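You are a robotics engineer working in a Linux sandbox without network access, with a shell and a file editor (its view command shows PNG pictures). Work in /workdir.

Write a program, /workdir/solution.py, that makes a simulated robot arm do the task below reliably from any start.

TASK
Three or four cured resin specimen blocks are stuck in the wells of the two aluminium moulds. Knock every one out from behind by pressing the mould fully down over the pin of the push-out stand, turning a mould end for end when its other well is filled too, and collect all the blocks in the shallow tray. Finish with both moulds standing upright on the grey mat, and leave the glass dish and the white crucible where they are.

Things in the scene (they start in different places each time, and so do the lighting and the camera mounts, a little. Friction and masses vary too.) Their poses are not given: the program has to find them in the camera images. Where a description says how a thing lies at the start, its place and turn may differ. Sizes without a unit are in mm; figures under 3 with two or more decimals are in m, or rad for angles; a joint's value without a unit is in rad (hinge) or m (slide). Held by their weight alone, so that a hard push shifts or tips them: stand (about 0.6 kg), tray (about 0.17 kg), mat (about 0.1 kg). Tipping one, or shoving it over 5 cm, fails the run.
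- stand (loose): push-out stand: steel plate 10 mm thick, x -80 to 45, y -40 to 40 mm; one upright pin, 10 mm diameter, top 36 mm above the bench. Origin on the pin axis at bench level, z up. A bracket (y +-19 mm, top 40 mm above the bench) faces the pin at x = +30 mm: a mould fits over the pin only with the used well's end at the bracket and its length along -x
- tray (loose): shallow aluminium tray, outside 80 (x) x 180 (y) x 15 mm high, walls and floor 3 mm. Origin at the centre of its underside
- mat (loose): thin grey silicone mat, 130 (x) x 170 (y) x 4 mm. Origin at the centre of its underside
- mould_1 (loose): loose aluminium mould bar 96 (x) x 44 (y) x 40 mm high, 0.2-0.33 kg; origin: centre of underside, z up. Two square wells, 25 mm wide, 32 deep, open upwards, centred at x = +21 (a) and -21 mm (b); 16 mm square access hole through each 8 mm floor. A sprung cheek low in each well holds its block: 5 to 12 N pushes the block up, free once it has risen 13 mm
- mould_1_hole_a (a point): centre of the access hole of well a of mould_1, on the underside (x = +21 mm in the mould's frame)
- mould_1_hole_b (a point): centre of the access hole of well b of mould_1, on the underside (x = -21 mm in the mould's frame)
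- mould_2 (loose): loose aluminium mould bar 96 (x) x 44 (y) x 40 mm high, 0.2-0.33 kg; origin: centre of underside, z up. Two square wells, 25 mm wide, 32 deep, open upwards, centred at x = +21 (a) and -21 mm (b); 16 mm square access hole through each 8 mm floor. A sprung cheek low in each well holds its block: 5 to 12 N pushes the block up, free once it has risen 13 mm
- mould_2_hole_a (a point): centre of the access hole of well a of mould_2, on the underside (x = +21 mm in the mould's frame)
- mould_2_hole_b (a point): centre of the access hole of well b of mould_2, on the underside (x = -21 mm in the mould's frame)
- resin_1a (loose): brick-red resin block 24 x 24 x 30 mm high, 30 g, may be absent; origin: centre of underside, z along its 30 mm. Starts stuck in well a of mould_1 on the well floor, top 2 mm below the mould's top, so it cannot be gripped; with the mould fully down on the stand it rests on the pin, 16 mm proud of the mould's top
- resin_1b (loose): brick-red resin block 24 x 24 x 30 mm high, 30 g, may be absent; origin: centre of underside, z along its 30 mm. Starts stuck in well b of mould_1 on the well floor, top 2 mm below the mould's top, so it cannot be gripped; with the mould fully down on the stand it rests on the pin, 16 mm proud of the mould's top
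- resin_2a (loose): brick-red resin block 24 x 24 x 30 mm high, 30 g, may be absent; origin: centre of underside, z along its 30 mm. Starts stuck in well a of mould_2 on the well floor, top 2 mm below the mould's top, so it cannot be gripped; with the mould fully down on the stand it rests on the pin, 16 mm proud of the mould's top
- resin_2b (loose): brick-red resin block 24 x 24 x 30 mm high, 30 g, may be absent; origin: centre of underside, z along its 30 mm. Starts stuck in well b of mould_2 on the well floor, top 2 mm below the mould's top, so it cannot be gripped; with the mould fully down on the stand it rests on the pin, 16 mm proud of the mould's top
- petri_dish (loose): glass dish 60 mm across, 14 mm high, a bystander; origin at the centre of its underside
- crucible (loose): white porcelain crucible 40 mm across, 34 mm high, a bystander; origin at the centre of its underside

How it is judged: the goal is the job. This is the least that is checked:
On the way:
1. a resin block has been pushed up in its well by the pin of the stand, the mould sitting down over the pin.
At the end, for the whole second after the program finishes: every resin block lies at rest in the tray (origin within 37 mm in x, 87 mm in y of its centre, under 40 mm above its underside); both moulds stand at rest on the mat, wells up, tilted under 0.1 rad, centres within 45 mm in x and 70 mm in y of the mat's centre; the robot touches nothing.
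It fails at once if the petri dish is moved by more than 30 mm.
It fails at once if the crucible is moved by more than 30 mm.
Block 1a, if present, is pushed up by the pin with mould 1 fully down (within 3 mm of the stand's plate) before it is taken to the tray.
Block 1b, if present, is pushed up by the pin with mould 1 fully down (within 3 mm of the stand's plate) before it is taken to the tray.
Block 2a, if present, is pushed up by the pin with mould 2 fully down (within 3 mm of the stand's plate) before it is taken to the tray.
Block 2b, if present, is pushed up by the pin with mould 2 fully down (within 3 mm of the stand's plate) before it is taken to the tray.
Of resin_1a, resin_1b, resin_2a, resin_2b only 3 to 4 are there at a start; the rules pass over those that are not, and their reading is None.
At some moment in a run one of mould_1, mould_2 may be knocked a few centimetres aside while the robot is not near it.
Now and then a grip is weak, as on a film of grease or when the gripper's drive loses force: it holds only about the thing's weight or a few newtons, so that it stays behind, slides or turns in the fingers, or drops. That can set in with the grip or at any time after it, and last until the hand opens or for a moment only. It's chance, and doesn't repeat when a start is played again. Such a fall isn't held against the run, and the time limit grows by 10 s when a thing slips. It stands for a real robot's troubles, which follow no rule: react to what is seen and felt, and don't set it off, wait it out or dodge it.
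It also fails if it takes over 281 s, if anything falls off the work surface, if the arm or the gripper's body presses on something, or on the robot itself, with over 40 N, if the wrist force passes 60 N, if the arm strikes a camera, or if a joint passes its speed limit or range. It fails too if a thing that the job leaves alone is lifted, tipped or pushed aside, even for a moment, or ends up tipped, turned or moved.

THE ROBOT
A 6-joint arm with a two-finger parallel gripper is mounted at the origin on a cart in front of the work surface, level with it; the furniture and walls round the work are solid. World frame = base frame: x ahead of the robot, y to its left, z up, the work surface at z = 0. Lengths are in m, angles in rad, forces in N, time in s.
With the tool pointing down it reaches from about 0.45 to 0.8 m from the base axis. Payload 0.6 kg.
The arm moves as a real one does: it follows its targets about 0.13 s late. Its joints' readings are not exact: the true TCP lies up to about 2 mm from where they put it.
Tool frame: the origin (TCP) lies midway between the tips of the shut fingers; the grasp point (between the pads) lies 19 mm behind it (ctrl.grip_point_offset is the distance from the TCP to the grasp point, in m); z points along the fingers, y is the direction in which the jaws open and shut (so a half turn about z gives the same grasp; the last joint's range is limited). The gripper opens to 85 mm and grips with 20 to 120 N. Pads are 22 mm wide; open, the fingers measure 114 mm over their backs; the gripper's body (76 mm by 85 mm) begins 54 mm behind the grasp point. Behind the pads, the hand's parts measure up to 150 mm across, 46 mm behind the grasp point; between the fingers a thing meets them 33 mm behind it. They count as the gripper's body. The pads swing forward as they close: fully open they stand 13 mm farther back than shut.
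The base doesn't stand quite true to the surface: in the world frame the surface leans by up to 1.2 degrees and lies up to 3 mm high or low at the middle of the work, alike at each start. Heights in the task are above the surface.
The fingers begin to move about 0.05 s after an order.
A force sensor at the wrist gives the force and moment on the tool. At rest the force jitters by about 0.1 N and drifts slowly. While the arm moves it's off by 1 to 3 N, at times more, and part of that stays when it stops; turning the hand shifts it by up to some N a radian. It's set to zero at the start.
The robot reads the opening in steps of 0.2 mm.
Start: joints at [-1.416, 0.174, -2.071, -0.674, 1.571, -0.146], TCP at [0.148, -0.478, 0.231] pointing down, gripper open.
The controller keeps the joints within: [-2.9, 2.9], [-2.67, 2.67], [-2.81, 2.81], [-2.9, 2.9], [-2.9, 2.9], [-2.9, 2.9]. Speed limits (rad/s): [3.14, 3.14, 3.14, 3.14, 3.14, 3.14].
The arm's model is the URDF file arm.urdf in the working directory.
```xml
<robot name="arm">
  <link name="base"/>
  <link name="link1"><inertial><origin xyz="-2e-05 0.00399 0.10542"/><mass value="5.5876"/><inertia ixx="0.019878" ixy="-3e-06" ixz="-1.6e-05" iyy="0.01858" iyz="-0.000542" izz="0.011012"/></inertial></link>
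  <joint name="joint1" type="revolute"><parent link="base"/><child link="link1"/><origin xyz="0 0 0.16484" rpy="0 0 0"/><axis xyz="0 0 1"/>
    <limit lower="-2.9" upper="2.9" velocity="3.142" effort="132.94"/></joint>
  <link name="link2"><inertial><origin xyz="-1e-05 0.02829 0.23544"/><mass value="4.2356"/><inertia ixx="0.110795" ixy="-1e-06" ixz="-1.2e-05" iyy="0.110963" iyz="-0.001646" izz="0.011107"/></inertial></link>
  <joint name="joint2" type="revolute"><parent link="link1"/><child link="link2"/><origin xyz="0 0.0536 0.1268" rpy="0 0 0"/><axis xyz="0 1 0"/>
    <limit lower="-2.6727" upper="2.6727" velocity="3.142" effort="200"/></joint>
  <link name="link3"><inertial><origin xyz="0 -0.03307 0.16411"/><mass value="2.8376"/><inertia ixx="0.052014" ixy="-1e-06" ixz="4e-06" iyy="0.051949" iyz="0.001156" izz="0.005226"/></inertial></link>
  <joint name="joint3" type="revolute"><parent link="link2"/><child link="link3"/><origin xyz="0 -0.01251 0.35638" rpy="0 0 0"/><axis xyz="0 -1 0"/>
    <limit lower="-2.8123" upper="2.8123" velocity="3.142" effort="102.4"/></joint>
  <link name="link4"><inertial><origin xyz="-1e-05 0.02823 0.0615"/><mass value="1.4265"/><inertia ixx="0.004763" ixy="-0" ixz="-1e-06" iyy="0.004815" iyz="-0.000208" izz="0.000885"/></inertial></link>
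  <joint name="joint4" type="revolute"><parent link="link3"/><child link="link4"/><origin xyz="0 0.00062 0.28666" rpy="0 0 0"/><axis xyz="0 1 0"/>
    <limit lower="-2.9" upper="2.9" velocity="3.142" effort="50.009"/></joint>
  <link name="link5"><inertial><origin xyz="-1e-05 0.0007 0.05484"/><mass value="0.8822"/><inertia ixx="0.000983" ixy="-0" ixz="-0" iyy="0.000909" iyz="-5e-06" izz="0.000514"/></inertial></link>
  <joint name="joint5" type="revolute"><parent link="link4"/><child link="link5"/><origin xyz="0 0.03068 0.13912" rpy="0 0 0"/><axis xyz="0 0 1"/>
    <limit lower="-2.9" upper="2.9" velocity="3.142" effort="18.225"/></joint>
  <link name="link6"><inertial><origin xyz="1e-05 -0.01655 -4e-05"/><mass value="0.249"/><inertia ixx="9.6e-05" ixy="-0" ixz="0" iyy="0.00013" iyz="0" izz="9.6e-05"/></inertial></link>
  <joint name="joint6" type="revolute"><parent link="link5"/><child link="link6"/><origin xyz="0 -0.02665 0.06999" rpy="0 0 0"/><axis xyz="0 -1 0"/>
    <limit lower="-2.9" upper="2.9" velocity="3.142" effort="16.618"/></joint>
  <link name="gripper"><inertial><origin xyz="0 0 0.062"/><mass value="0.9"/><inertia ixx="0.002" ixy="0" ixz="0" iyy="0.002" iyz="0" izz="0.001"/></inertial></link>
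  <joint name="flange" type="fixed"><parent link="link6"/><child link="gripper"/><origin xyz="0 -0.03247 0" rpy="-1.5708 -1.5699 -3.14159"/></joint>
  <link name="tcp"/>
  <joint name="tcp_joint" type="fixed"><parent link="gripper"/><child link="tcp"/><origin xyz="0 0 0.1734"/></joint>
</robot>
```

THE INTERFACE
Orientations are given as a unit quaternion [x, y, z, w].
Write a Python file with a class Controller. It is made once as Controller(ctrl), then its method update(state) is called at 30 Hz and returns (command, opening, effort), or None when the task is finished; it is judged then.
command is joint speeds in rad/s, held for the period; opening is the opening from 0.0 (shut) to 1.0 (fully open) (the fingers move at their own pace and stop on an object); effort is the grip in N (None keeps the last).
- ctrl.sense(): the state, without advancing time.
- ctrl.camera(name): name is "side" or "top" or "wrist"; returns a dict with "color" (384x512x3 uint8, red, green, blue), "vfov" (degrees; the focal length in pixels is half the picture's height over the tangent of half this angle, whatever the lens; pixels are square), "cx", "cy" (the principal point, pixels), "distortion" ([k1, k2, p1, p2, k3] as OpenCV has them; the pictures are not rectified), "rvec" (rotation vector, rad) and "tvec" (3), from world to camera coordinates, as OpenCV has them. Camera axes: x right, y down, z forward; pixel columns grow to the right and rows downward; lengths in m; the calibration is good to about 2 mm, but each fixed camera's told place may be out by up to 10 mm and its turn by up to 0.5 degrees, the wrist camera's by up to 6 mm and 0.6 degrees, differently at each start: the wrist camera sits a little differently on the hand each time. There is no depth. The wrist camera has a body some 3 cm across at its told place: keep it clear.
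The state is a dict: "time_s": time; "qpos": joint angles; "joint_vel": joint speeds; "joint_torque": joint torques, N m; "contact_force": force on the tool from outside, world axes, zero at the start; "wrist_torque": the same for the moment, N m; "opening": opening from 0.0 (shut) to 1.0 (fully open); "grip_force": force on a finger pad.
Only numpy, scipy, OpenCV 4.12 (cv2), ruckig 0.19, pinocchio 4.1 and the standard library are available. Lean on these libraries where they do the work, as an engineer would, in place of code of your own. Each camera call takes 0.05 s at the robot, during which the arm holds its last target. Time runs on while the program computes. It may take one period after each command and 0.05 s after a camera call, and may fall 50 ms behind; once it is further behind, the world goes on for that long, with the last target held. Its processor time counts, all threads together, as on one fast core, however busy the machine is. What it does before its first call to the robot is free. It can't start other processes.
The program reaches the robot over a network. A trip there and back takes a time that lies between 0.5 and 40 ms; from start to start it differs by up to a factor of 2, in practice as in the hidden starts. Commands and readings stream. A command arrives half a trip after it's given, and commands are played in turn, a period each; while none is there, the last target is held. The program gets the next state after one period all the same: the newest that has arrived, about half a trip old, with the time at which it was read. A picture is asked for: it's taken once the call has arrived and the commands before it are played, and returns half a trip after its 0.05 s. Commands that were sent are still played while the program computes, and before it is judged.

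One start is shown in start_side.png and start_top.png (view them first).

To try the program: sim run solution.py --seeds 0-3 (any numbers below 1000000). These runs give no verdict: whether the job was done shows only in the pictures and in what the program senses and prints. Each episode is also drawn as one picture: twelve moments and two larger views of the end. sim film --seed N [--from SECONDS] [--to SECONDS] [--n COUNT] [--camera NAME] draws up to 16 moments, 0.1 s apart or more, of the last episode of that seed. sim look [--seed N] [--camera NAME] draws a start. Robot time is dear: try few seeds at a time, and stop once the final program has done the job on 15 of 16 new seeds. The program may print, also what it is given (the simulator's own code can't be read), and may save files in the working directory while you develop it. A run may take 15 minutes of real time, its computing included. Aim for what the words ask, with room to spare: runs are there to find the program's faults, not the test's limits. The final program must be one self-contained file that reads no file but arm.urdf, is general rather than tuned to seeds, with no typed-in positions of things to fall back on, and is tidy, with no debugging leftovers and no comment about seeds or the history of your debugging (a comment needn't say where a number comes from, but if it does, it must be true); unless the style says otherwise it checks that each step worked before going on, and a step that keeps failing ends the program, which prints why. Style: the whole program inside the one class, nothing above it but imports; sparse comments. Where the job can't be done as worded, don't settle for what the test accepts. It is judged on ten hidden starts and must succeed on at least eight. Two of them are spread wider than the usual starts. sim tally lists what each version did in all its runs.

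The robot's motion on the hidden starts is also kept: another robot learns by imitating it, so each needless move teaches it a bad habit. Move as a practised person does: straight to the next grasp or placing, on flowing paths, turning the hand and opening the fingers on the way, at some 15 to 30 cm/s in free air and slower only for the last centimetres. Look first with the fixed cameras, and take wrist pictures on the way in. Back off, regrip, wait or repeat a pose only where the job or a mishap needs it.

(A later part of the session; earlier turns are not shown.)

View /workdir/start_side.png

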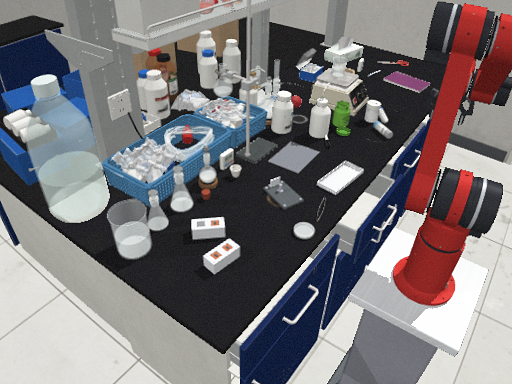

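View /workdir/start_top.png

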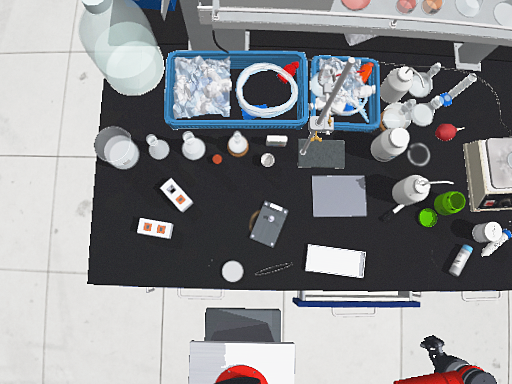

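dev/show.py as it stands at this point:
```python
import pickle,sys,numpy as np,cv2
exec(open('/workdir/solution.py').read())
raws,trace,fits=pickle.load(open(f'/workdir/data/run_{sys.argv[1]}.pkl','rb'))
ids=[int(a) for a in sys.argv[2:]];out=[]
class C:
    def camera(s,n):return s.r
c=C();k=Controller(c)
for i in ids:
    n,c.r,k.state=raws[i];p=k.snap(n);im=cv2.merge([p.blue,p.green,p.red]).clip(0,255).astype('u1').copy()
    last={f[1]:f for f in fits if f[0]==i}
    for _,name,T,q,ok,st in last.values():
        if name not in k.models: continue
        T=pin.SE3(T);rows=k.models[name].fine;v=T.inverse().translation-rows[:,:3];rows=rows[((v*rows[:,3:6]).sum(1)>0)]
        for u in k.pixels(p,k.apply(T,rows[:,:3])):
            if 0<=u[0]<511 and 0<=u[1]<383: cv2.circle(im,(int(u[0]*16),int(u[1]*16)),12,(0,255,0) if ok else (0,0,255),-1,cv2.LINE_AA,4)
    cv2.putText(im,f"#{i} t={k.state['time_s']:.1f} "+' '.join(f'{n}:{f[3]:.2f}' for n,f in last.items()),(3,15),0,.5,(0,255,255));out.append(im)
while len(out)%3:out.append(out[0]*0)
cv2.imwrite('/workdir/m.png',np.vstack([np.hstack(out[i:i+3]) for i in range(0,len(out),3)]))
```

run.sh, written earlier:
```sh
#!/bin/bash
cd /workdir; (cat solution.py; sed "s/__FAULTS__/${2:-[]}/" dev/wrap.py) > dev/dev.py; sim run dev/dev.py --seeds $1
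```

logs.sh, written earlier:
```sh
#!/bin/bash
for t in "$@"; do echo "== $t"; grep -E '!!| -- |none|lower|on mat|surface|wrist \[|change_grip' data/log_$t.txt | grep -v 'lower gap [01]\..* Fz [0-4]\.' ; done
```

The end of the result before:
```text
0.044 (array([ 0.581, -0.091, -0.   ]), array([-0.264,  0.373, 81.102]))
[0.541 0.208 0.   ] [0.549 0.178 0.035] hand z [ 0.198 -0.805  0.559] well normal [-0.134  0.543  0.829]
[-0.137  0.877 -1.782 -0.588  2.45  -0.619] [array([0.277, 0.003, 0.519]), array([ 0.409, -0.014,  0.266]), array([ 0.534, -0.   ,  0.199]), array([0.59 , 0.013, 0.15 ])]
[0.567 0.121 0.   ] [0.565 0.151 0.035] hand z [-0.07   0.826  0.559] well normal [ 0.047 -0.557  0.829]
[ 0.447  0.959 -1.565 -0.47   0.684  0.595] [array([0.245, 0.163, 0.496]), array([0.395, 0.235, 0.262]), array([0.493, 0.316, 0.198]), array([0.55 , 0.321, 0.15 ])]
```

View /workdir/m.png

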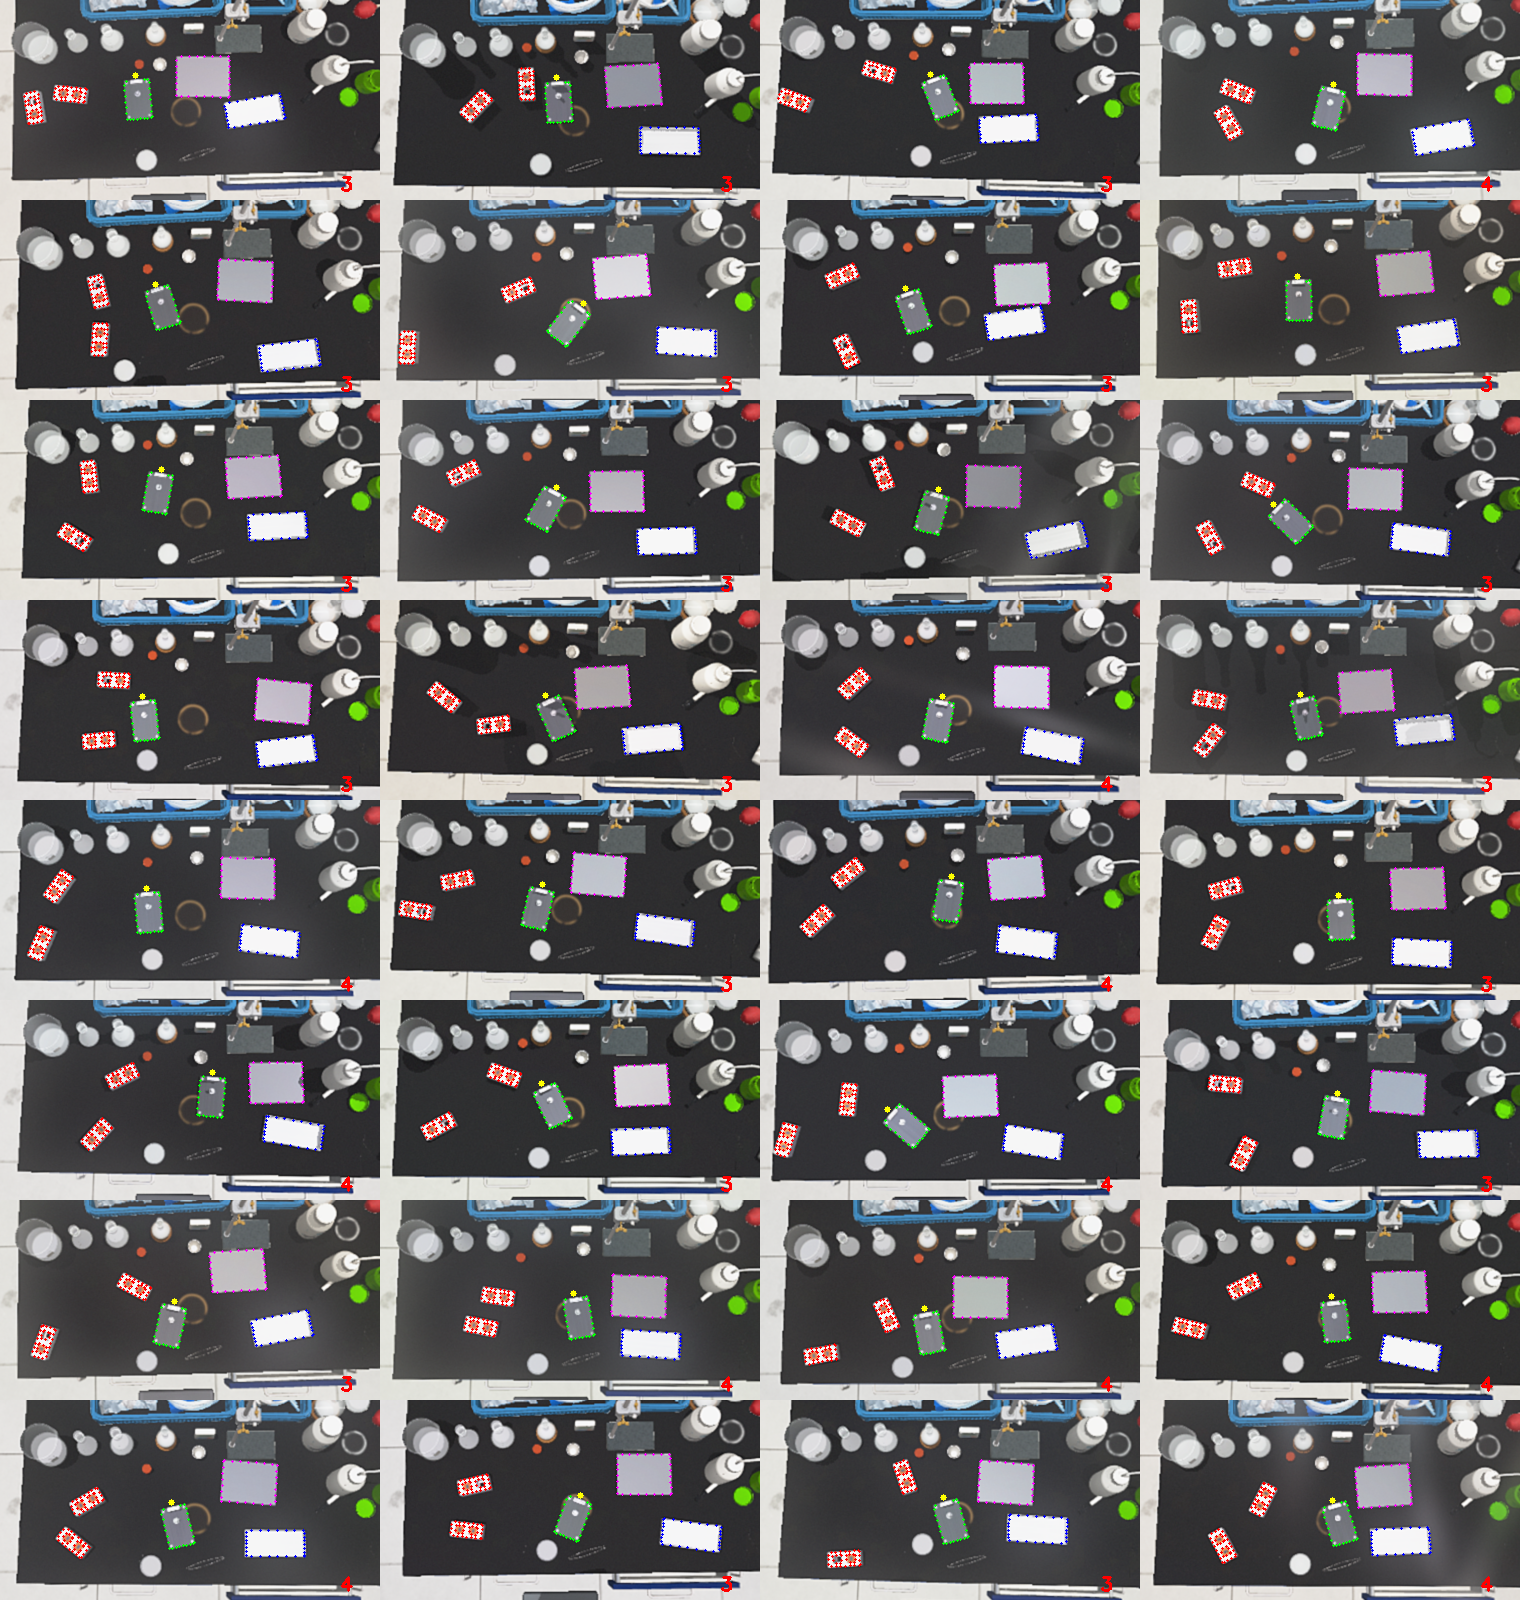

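```bash
cd /workdir; python - <<'E'
w=open('/workdir/dev/wrap.py').read()
w=w.replace("    def say(","""    def press(s,name):
        F=s.FAULTS;i=getattr(s,'f_i',0)
        if i<len(F) and F[i][0]=='TIP' and not s.pinned(name):
            s.f_i=i+1;s.f_after=s.state['time_s'];sg=F[i][1];P=s.body['surface']*s.free_place(name,-sg);s.say('!!INJECT tip')
            s.head(P);yield from s.near(0);s.head(P*s.pose(roll=sg*1.1));yield from s.near(0);s.climb(s.bench()+.045);yield from s.wait(.6)
            s.lost=name;s.let_go();yield from s.wait(.2);s.head(P*s.pose(0,-sg*.05,roll=sg*1.1));yield from s.near(0);s.climb(.12);yield from s.wait(.5);s.head(P);yield from s.near(0)
            raise s.Mishap('tipped')
        yield from super().press(name)
    def say(""",1)
open('/workdir/dev/wrap.py','w').write(w)
E
dev/run.sh 14-15 "[('TIP',1,0),('press','abs(y)<0.025 and t>0.3',0.12),('TIP',-1,0),('press','abs(y)<0.008 and t>0.3',0.12),('park','t>0.3',0.12)]" | tee out.txt; dev/logs.sh $(grep -o 'tag [0-9]*' out.txt | cut -c5-)
```

```text
seed 14: ran (91.96 s, 0.72 s of it while the program computed)
  peaks (forces smoothed over 0.04 s; joint_speed as a share of its limit): {'wrist_N': 6.44, 'joint_speed': 0.65}
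  printed:
    13.2 s: tipped
    18.1 s: mould A slipped out of the fingers
    53.1 s: tipped
    58.2 s: mould B slipped out of the fingers
    70.5 s: mould B slipped out of the fingers
    82.4 s: mould B had fallen over
    tag 2722 collected 3 slow [(0.0, 217), (18.0, 52), (71.9, 505)]
      5.47 !!INJECT tip
      9.64       !!reset mould B [401. 420.   0.] [ 0. -0. 38.]
     13.21 !!MISHAP tipped
     17.80 !!INJECT press abs(y)<0.025 and t>0.3
     18.08       !!reset mould A [545.  35.  10.] [   0.    0. -164.]
     18.08 !!MISHAP mould A slipped out of the fingers
     45.89 !!INJECT tip
     49.49       !!reset mould B [456. 353.   0.] [ 0. -0. 32.]
     53.09 !!MISHAP tipped
     57.91 !!INJECT press abs(y)<0.008 and t>0.3
     58.23       !!reset mould B [546.  34.  10.] [   0.    0. -163.]
     58.23 !!MISHAP mould B slipped out of the fingers
     67.93       !!reset mould B [539.  41.  10.] [   0.    0. -174.]
     70.23 !!INJECT park t>0.3
     70.53       !!reset mould B [561. -36.   0.] [   0.    0. -178.]
     70.53 !!MISHAP mould B slipped out of the fingers
     73.72       !!reset mould B [551. -76.   0.] [ 0. -0. 17.]
     81.17       !!reset mould B [446. 242.   0.] [ 0. -0. 16.]
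     82.43 !!MISHAP mould B had fallen over
seed 15: ran (101.43 s, 0.98 s of it while the program computed)
  peaks (forces smoothed over 0.04 s; joint_speed as a share of its limit): {'wrist_N': 27.45, 'joint_speed': 0.69}
  printed:
    13.4 s: tipped
    17.5 s: mould B slipped out of the fingers
    30.0 s: mould B slipped out of the fingers
    47.4 s: tipped
    52.4 s: mould A slipped out of the fingers
    72.8 s: mould A slipped out of the fingers
    77.5 s: mould A came to rest too high
    84.0 s: mould A came to rest too high
    91.9 s: mould A came to rest too high
    93.9 s: mould B is not where it was expected
    tag 2723 collected 3 slow [(0.0, 215), (17.4, 53), (18.3, 260), (76.7, 47), (78.3, 291), (84.8, 269)]
      5.39 !!INJECT tip
      9.72       !!reset mould B [538. 221.   0.] [ 0. -0. 14.]
     13.36 !!MISHAP tipped
     17.24 !!INJECT press abs(y)<0.025 and t>0.3
     17.41       !!reset mould B [ -2.  -1. -25.] [ 0.  5. -0.]
     17.52       !!reset mould B [480. -40.  10.] [  0.   0. -37.]
     17.52 !!MISHAP mould B slipped out of the fingers
     18.32       !!reset mould B [476. -43.  21.] [ -0. -12. -30.]
     30.02       !!reset mould B [480. -38.  10.] [  0.   0. -37.]
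     30.02 !!MISHAP mould B slipped out of the fingers
     40.11 !!INJECT tip
     43.84       !!reset mould A [456. 353.   0.] [ 0. -0. 32.]
     47.44 !!MISHAP tipped
     52.07 !!INJECT press abs(y)<0.008 and t>0.3
     52.42       !!reset mould A [480. -40.  10.] [  0.   0. -37.]
     52.42 !!MISHAP mould A slipped out of the fingers
     58.17       !!reset mould B [ 647. -270.    4.] [ 0. -0.  4.]
     72.78       !!reset mould A [478. -37.  10.] [  0.  -0. 143.]
     72.78 !!MISHAP mould A slipped out of the fingers
     75.97 !!INJECT park t>0.3
     77.51 !!MISHAP mould A came to rest too high
     78.28       !!reset mould A [ 612. -175.   34.] [-8. 28. 28.]
     83.96 !!MISHAP mould A came to rest too high
     84.83       !!reset mould A [ 643. -171.   27.] [ 14.  28. -14.]
     91.92 !!MISHAP mould A came to rest too high
     92.79       !!reset mould A [ 642. -167.    4.] [  0.  -0. 156.]
     93.94 !!MISHAP mould B is not where it was expected
     94.51       !!reset mould B [ 646. -370.    0.] [ 0. -0.  2.]
seed 14 drawn, picture: /workdir/pics/film_18_14.png
seed 15 drawn, picture: /workdir/pics/film_18_15.png
2 run
== 2722
  5.47 !!INJECT tip
  9.64       !!reset mould B [401. 420.   0.] [ 0. -0. 38.]
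 13.21 !!MISHAP tipped
 13.81       #5 wrist stand none q=0.00 n=0
 17.80 !!INJECT press abs(y)<0.025 and t>0.3
 18.00       #8 wrist mould A -- q=0.06 n=56  
 18.08       !!reset mould A [545.  35.  10.] [   0.    0. -164.]
 18.08 !!MISHAP mould A slipped out of the fingers
 31.40    lower gap 0.4 Fz 9.2 Fxy 6.0 xyerr [ 0.5 -0.3]
 45.89 !!INJECT tip
 49.49       !!reset mould B [456. 353.   0.] [ 0. -0. 32.]
 53.09 !!MISHAP tipped
 53.66       #21 wrist stand none q=0.00 n=0
 57.91 !!INJECT press abs(y)<0.008 and t>0.3
 58.23       !!reset mould B [546.  34.  10.] [   0.    0. -163.]
 58.23 !!MISHAP mould B slipped out of the fingers
 67.93       #27 wrist mould B -- q=0.03 n=78  
 67.93       !!reset mould B [539.  41.  10.] [   0.    0. -174.]
 70.23 !!INJECT park t>0.3
 70.53       !!reset mould B [561. -36.   0.] [   0.    0. -178.]
 70.53 !!MISHAP mould B slipped out of the fingers
 71.90       #29 wrist mould B -- q=0.07 n=93  
 73.72       !!reset mould B [551. -76.   0.] [ 0. -0. 17.]
 81.17    lower gap 1.2 Fz -1.3 Fxy 1.6 xyerr [-0.1 -0.3]
 81.17       !!reset mould B [446. 242.   0.] [ 0. -0. 16.]
 82.43 !!MISHAP mould B had fallen over
 84.17       #31 wrist stand none q=0.00 n=17
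 89.52    lower gap -0.2 Fz 0.4 Fxy 2.4 xyerr [ 1.  -0.7]
 89.55       #34 top tray -- q=0.43 n=68  
 90.56 wrist [-2.2 -3.9  4.4] [-0.04 -0.03  0.76]
 90.56 surface [ 0.  -0.1  5. ] [0.51 0.46 0.  ]
 90.56 mould A on mat [ -4. -42.   4.]
 90.56 mould B on mat [-2. 31.  4.]
== 2723
  0.00       #1 side tray -- q=0.56 n=68  
  5.39 !!INJECT tip
  9.72       !!reset mould B [538. 221.   0.] [ 0. -0. 14.]
 13.36 !!MISHAP tipped
 13.93       #6 wrist stand none q=0.00 n=4
 17.24 !!INJECT press abs(y)<0.025 and t>0.3
 17.41       #9 wrist mould B -- q=0.45 n=56  
 17.41       !!reset mould B [ -2.  -1. -25.] [ 0.  5. -0.]
 17.52       !!reset mould B [480. -40.  10.] [  0.   0. -37.]
 17.52 !!MISHAP mould B slipped out of the fingers
 18.32       #10 wrist mould B -- q=0.31 n=84  
 18.32       !!reset mould B [476. -43.  21.] [ -0. -12. -30.]
 22.73    lower gap 1.1 Fz 10.5 Fxy 4.0 xyerr [ 1.2 -0.5]
 30.02       !!reset mould B [480. -38.  10.] [  0.   0. -37.]
 30.02 !!MISHAP mould B slipped out of the fingers
 40.11 !!INJECT tip
 43.84       !!reset mould A [456. 353.   0.] [ 0. -0. 32.]
 47.44 !!MISHAP tipped
 48.04       #23 wrist stand none q=0.00 n=0
 52.07 !!INJECT press abs(y)<0.008 and t>0.3
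 52.42       !!reset mould A [480. -40.  10.] [  0.   0. -37.]
 52.42 !!MISHAP mould A slipped out of the fingers
 58.17       #28 top mould B -- q=0.93 n=74  
 58.17       !!reset mould B [ 647. -270.    4.] [ 0. -0.  4.]
 65.47    lower gap 0.9 Fz 6.5 Fxy 2.8 xyerr [ 0.6 -0.5]
 72.78       !!reset mould A [478. -37.  10.] [  0.  -0. 143.]
 72.78 !!MISHAP mould A slipped out of the fingers
 75.97 !!INJECT park t>0.3
 76.71       #38 wrist mould A -- q=0.14 n=54  
 77.39    lower gap 57.9 Fz 23.0 Fxy 9.1 xyerr [0.8 4.1]
 77.51 !!MISHAP mould A came to rest too high
 78.28       #40 wrist stand -- q=0.07 n=37  
 78.28       #40 wrist mould A -- q=0.05 n=93  
 78.28       !!reset mould A [ 612. -175.   34.] [-8. 28. 28.]
 83.83    lower gap 36.6 Fz 29.1 Fxy 4.6 xyerr [ 5.2 -2.1]
 83.96 !!MISHAP mould A came to rest too high
 84.83       #44 wrist stand none q=0.09 n=28
 84.83       #44 wrist mould A -- q=0.10 n=91  
 84.83       !!reset mould A [ 643. -171.   27.] [ 14.  28. -14.]
 91.81    lower gap 36.4 Fz 18.2 Fxy 7.4 xyerr [ 5.3 -1.9]
 91.92 !!MISHAP mould A came to rest too high
 92.79       #48 wrist stand none q=0.00 n=26
 92.79       #48 wrist mould A -- q=0.95 n=107  
 92.79       !!reset mould A [ 642. -167.    4.] [  0.  -0. 156.]
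 93.47       #49 wrist mould B -- q=0.05 n=107  
 93.86       #50 wrist mould B -- q=0.05 n=93  
 93.94 !!MISHAP mould B is not where it was expected
 94.51       #51 wrist stand none q=0.00 n=0
 94.51       #51 wrist mould B -- q=0.00 n=101  
 94.51       !!reset mould B [ 646. -370.    0.] [ 0. -0.  2.]
 97.53       #53 wrist mould A none q=0.00 n=10
 99.00    lower gap -1.0 Fz 2.4 Fxy 2.4 xyerr [ 0.4 -0.5]
100.03 wrist [4.2 0.9 6.7] [0.72 0.06 0.74]
100.03 surface [ 0.  -0.   2.9] [ 0.43  0.1  -0.  ]
100.03 mould A on mat [20. 39.  5.]
100.03 mould B on mat [  1. -43.   4.]
```

View /workdir/pics/film_18_14.png

```bash
cd /workdir; awk '$1>75' data/log_2723.txt; awk '$1>12 && $1<22' data/log_2722.txt;  python dev/show.py 2723 37 38 39 40 42 44 46 48 51; sim film --seed 14 --from 73 --to 84 --n 16
```

View /workdir/m.png

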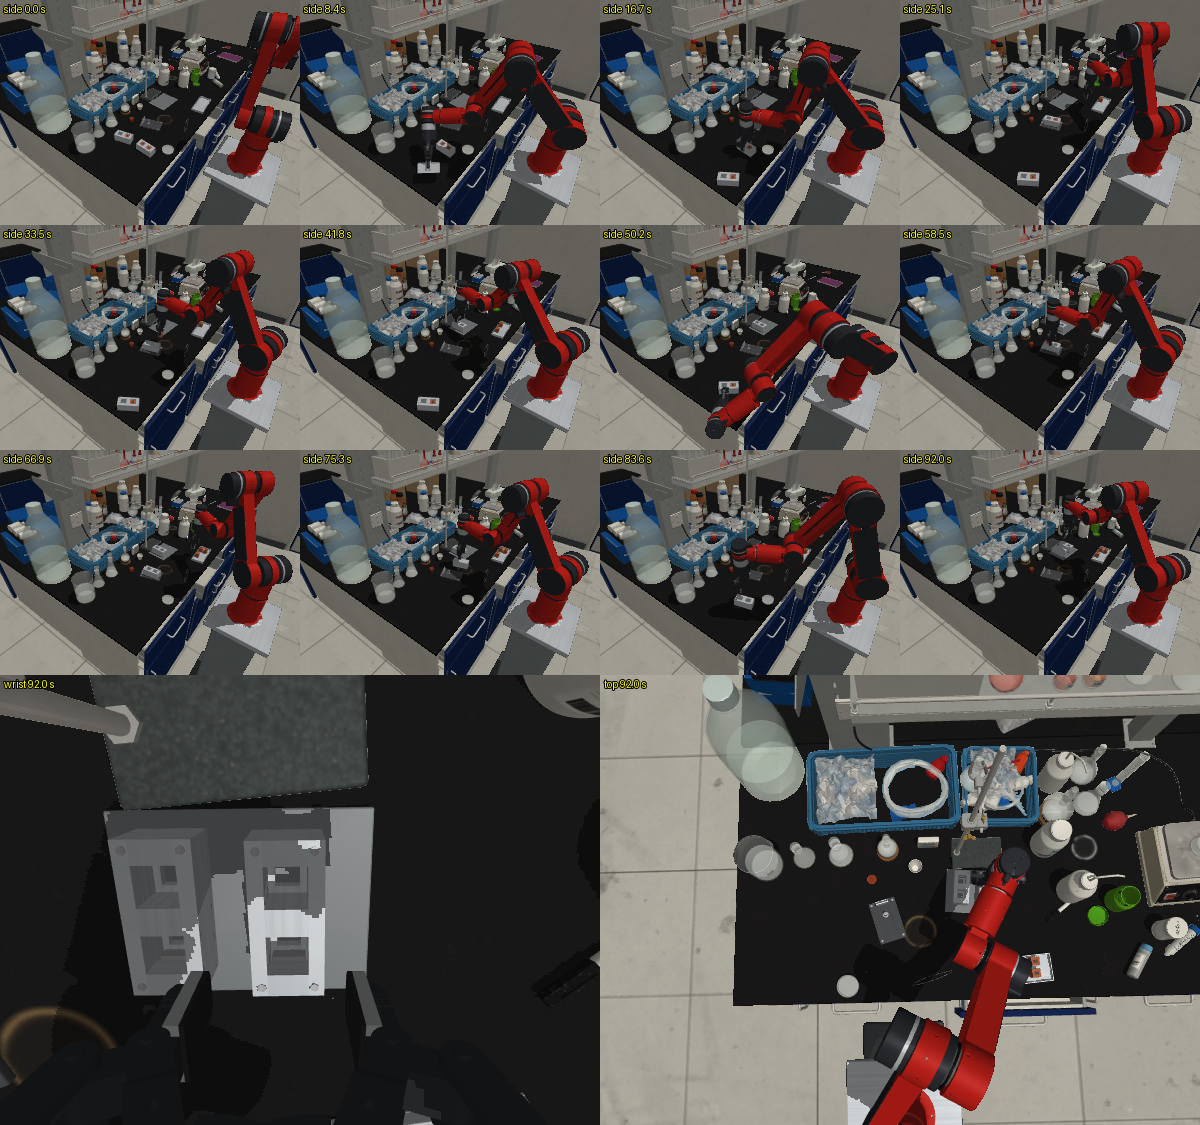

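```text
 75.17    width 42.7 74.01785016059875
 75.64 >> park mould A
 75.97 !!INJECT park t>0.3
 76.71       #38 wrist mould A -- q=0.14 n=54  
 76.79 >> set_down mould A
 77.39    lower gap 57.9 Fz 23.0 Fxy 9.1 xyerr [0.8 4.1]
 77.42       #39 top tray OK q=0.79 n=68 d=[-0.1 -0.3 -0. ] dyaw=-0.0 
 77.51 !!MISHAP mould A came to rest too high
 77.51 >> recover
 78.28       #40 wrist stand -- q=0.07 n=37  
 78.28       #40 wrist mould A -- q=0.05 n=93  
 78.28       !!reset mould A [ 612. -175.   34.] [-8. 28. 28.]
 78.28       #40 wrist mould A OK q=0.95 n=93 d=[-0.8  0.9  0.6] dyaw=0.1 
 78.28 >> pick_mould mould A
 79.67       #41 wrist mould A OK q=1.00 n=67 d=[-0.4 -0.4  1.6] dyaw=0.1 
 81.82    lower gap 1.2 Fz 2.1 Fxy 1.5 xyerr [-0.5 -0.1]
 82.22    width 42.7 73.50700736045837
 82.22 >> park mould A
 82.92       #42 wrist mould A OK q=0.92 n=54 d=[ 0.3  0.  -0.1] dyaw=-0.1 held [ -0.4   0.  -14.5][  0.    0.  179.9]
 83.00 >> set_down mould A
 83.83    lower gap 36.6 Fz 29.1 Fxy 4.6 xyerr [ 5.2 -2.1]
 83.87       #43 top tray OK q=1.00 n=68 d=[-0.  -0.2 -0. ] dyaw=-0.0 
 83.96 !!MISHAP mould A came to rest too high
 83.96 >> recover
 84.83       #44 wrist stand none q=0.09 n=28
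 84.83       #44 wrist mould A -- q=0.10 n=91  
 84.83       !!reset mould A [ 643. -171.   27.] [ 14.  28. -14.]
 84.83       #44 wrist mould A OK q=0.94 n=91 d=[-0.2  0.5  0.9] dyaw=0.1 
 84.83 >> pick_mould mould A
 86.84       #45 wrist mould A OK q=0.86 n=74 d=[0.6 0.6 0. ] dyaw=0.2 
 88.99    lower gap 0.9 Fz 2.4 Fxy 1.7 xyerr [-0.6 -0.1]
 89.39    width 42.7 73.40516567230225
 89.53 >> park mould A
 90.89       #46 wrist mould A OK q=0.88 n=54 d=[ 0.2  0.3 -0. ] dyaw=-0.2 held [ -0.3  -0.1 -14.4][-0.  -0.1 -0.2]
 90.97 >> set_down mould A
 91.81    lower gap 36.4 Fz 18.2 Fxy 7.4 xyerr [ 5.3 -1.9]
 91.84       #47 top tray OK q=0.79 n=68 d=[-0.  -0.2 -0. ] dyaw=-0.0 
 91.92 !!MISHAP mould A came to rest too high
 91.92 >> recover
 92.79       #48 wrist stand none q=0.00 n=26
 92.79       #48 wrist mould A -- q=0.95 n=107  
 92.79       !!reset mould A [ 642. -167.    4.] [  0.  -0. 156.]
 92.79       #48 wrist mould A OK q=0.95 n=107 d=[1.5 0.  1.1] dyaw=-0.0 
 92.79 >> pick_mould mould B
 93.47       #49 wrist mould B -- q=0.05 n=107  
 93.86       #50 wrist mould B -- q=0.05 n=93  
 93.94 !!MISHAP mould B is not where it was expected
 93.94 >> recover
 94.51       #51 wrist stand none q=0.00 n=0
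 94.51       #51 wrist mould B -- q=0.00 n=101  
 94.51       !!reset mould B [ 646. -370.    0.] [ 0. -0.  2.]
 94.51       #51 wrist mould B OK q=1.00 n=101 d=[ 0.7 -0.9  1. ] dyaw=0.0 
 94.51 >> pick_mould mould B
 95.22       #52 wrist mould B OK q=0.94 n=107 d=[-0.  -0.2  0.3] dyaw=0.0 
 96.42    lower gap 1.3 Fz 1.4 Fxy 3.0 xyerr [-1.2  0.5]
 96.75    width 42.7 76.15808129310608
 97.05 >> park mould B
 97.45       #53 wrist mould B OK q=0.96 n=54 d=[-0.6  0.1  2.4] dyaw=-0.3 held [  1.7  -0.1 -13.5][ -0.    0.7 179.6]
 97.53       #53 wrist mould A none q=0.00 n=10
 97.57 >> set_down mould B
 99.00    lower gap -1.0 Fz 2.4 Fxy 2.4 xyerr [ 0.4 -0.5]
 99.03       #54 top tray OK q=0.72 n=68 d=[-0.  -0.1 -0. ] dyaw=-0.0 
 99.72       #55 wrist mould A OK q=0.89 n=64 d=[-0.3  0.4  0.8] dyaw=-0.0 
 99.80       #55 wrist mould B OK q=0.80 n=82 d=[ 0.6 -0.6  0.1] dyaw=-0.6 
100.03 wrist [4.2 0.9 6.7] [0.72 0.06 0.74]
100.03 top [-1.4  0.4 -5.9] [ 0.07  0.26 -0.07]
100.03 surface [ 0.  -0.   2.9] [ 0.43  0.1  -0.  ]
100.03 mould A on mat [20. 39.  5.]
100.03 mould B on mat [  1. -43.   4.]
100.03 slow [(0.0, 215), (17.4, 53), (18.3, 260), (76.7, 47), (78.3, 291), (84.8, 269)]
 13.21 !!MISHAP tipped
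 13.21 >> recover
 13.81       #5 wrist stand none q=0.00 n=0
 13.81       #5 wrist mould B OK q=0.86 n=93 d=[ 3.9  2.3 -0.5] dyaw=-4.7 
 13.81 >> pick_mould mould A
 14.87       #6 wrist mould A OK q=0.95 n=93 d=[ 0.7 -0.2 -0. ] dyaw=0.3 
 16.08    lower gap 0.9 Fz 2.3 Fxy 3.2 xyerr [-0.8  0.1]
 16.42    width 42.7 76.10809922218323
 16.72 >> press mould A
 17.35       #7 wrist mould A OK q=0.85 n=56 d=[-0.1 -0.1  0.2] dyaw=-0.0 held [ -1.2  -0.1 -14.9][ -0.   0. 180.]
 17.43       #7 wrist stand OK q=0.88 n=68 d=[ 1.6  0.5 -0. ] dyaw=-0.2 
 17.80 !!INJECT press abs(y)<0.025 and t>0.3
 18.00       #8 wrist mould A -- q=0.06 n=56  
 18.08       !!reset mould A [545.  35.  10.] [   0.    0. -164.]
 18.08 !!MISHAP mould A slipped out of the fingers
 18.08 >> recover
 18.88       #9 wrist stand OK q=0.98 n=77 d=[-1.  -0.5 -0. ] dyaw=0.2 
 18.88       #9 wrist mould A OK q=1.00 n=69 d=[ 1.7 -2.8  0.2] dyaw=1.7 
 18.88 >> take_block mould A
 20.60    lower gap 1.1 Fz 1.5 Fxy 1.7 xyerr [-0.6 -0.2]
 20.93    width 23.0 33.20967257022858
 21.27 >> drop_block
picture: /workdir/pics/part_0_14.png
```

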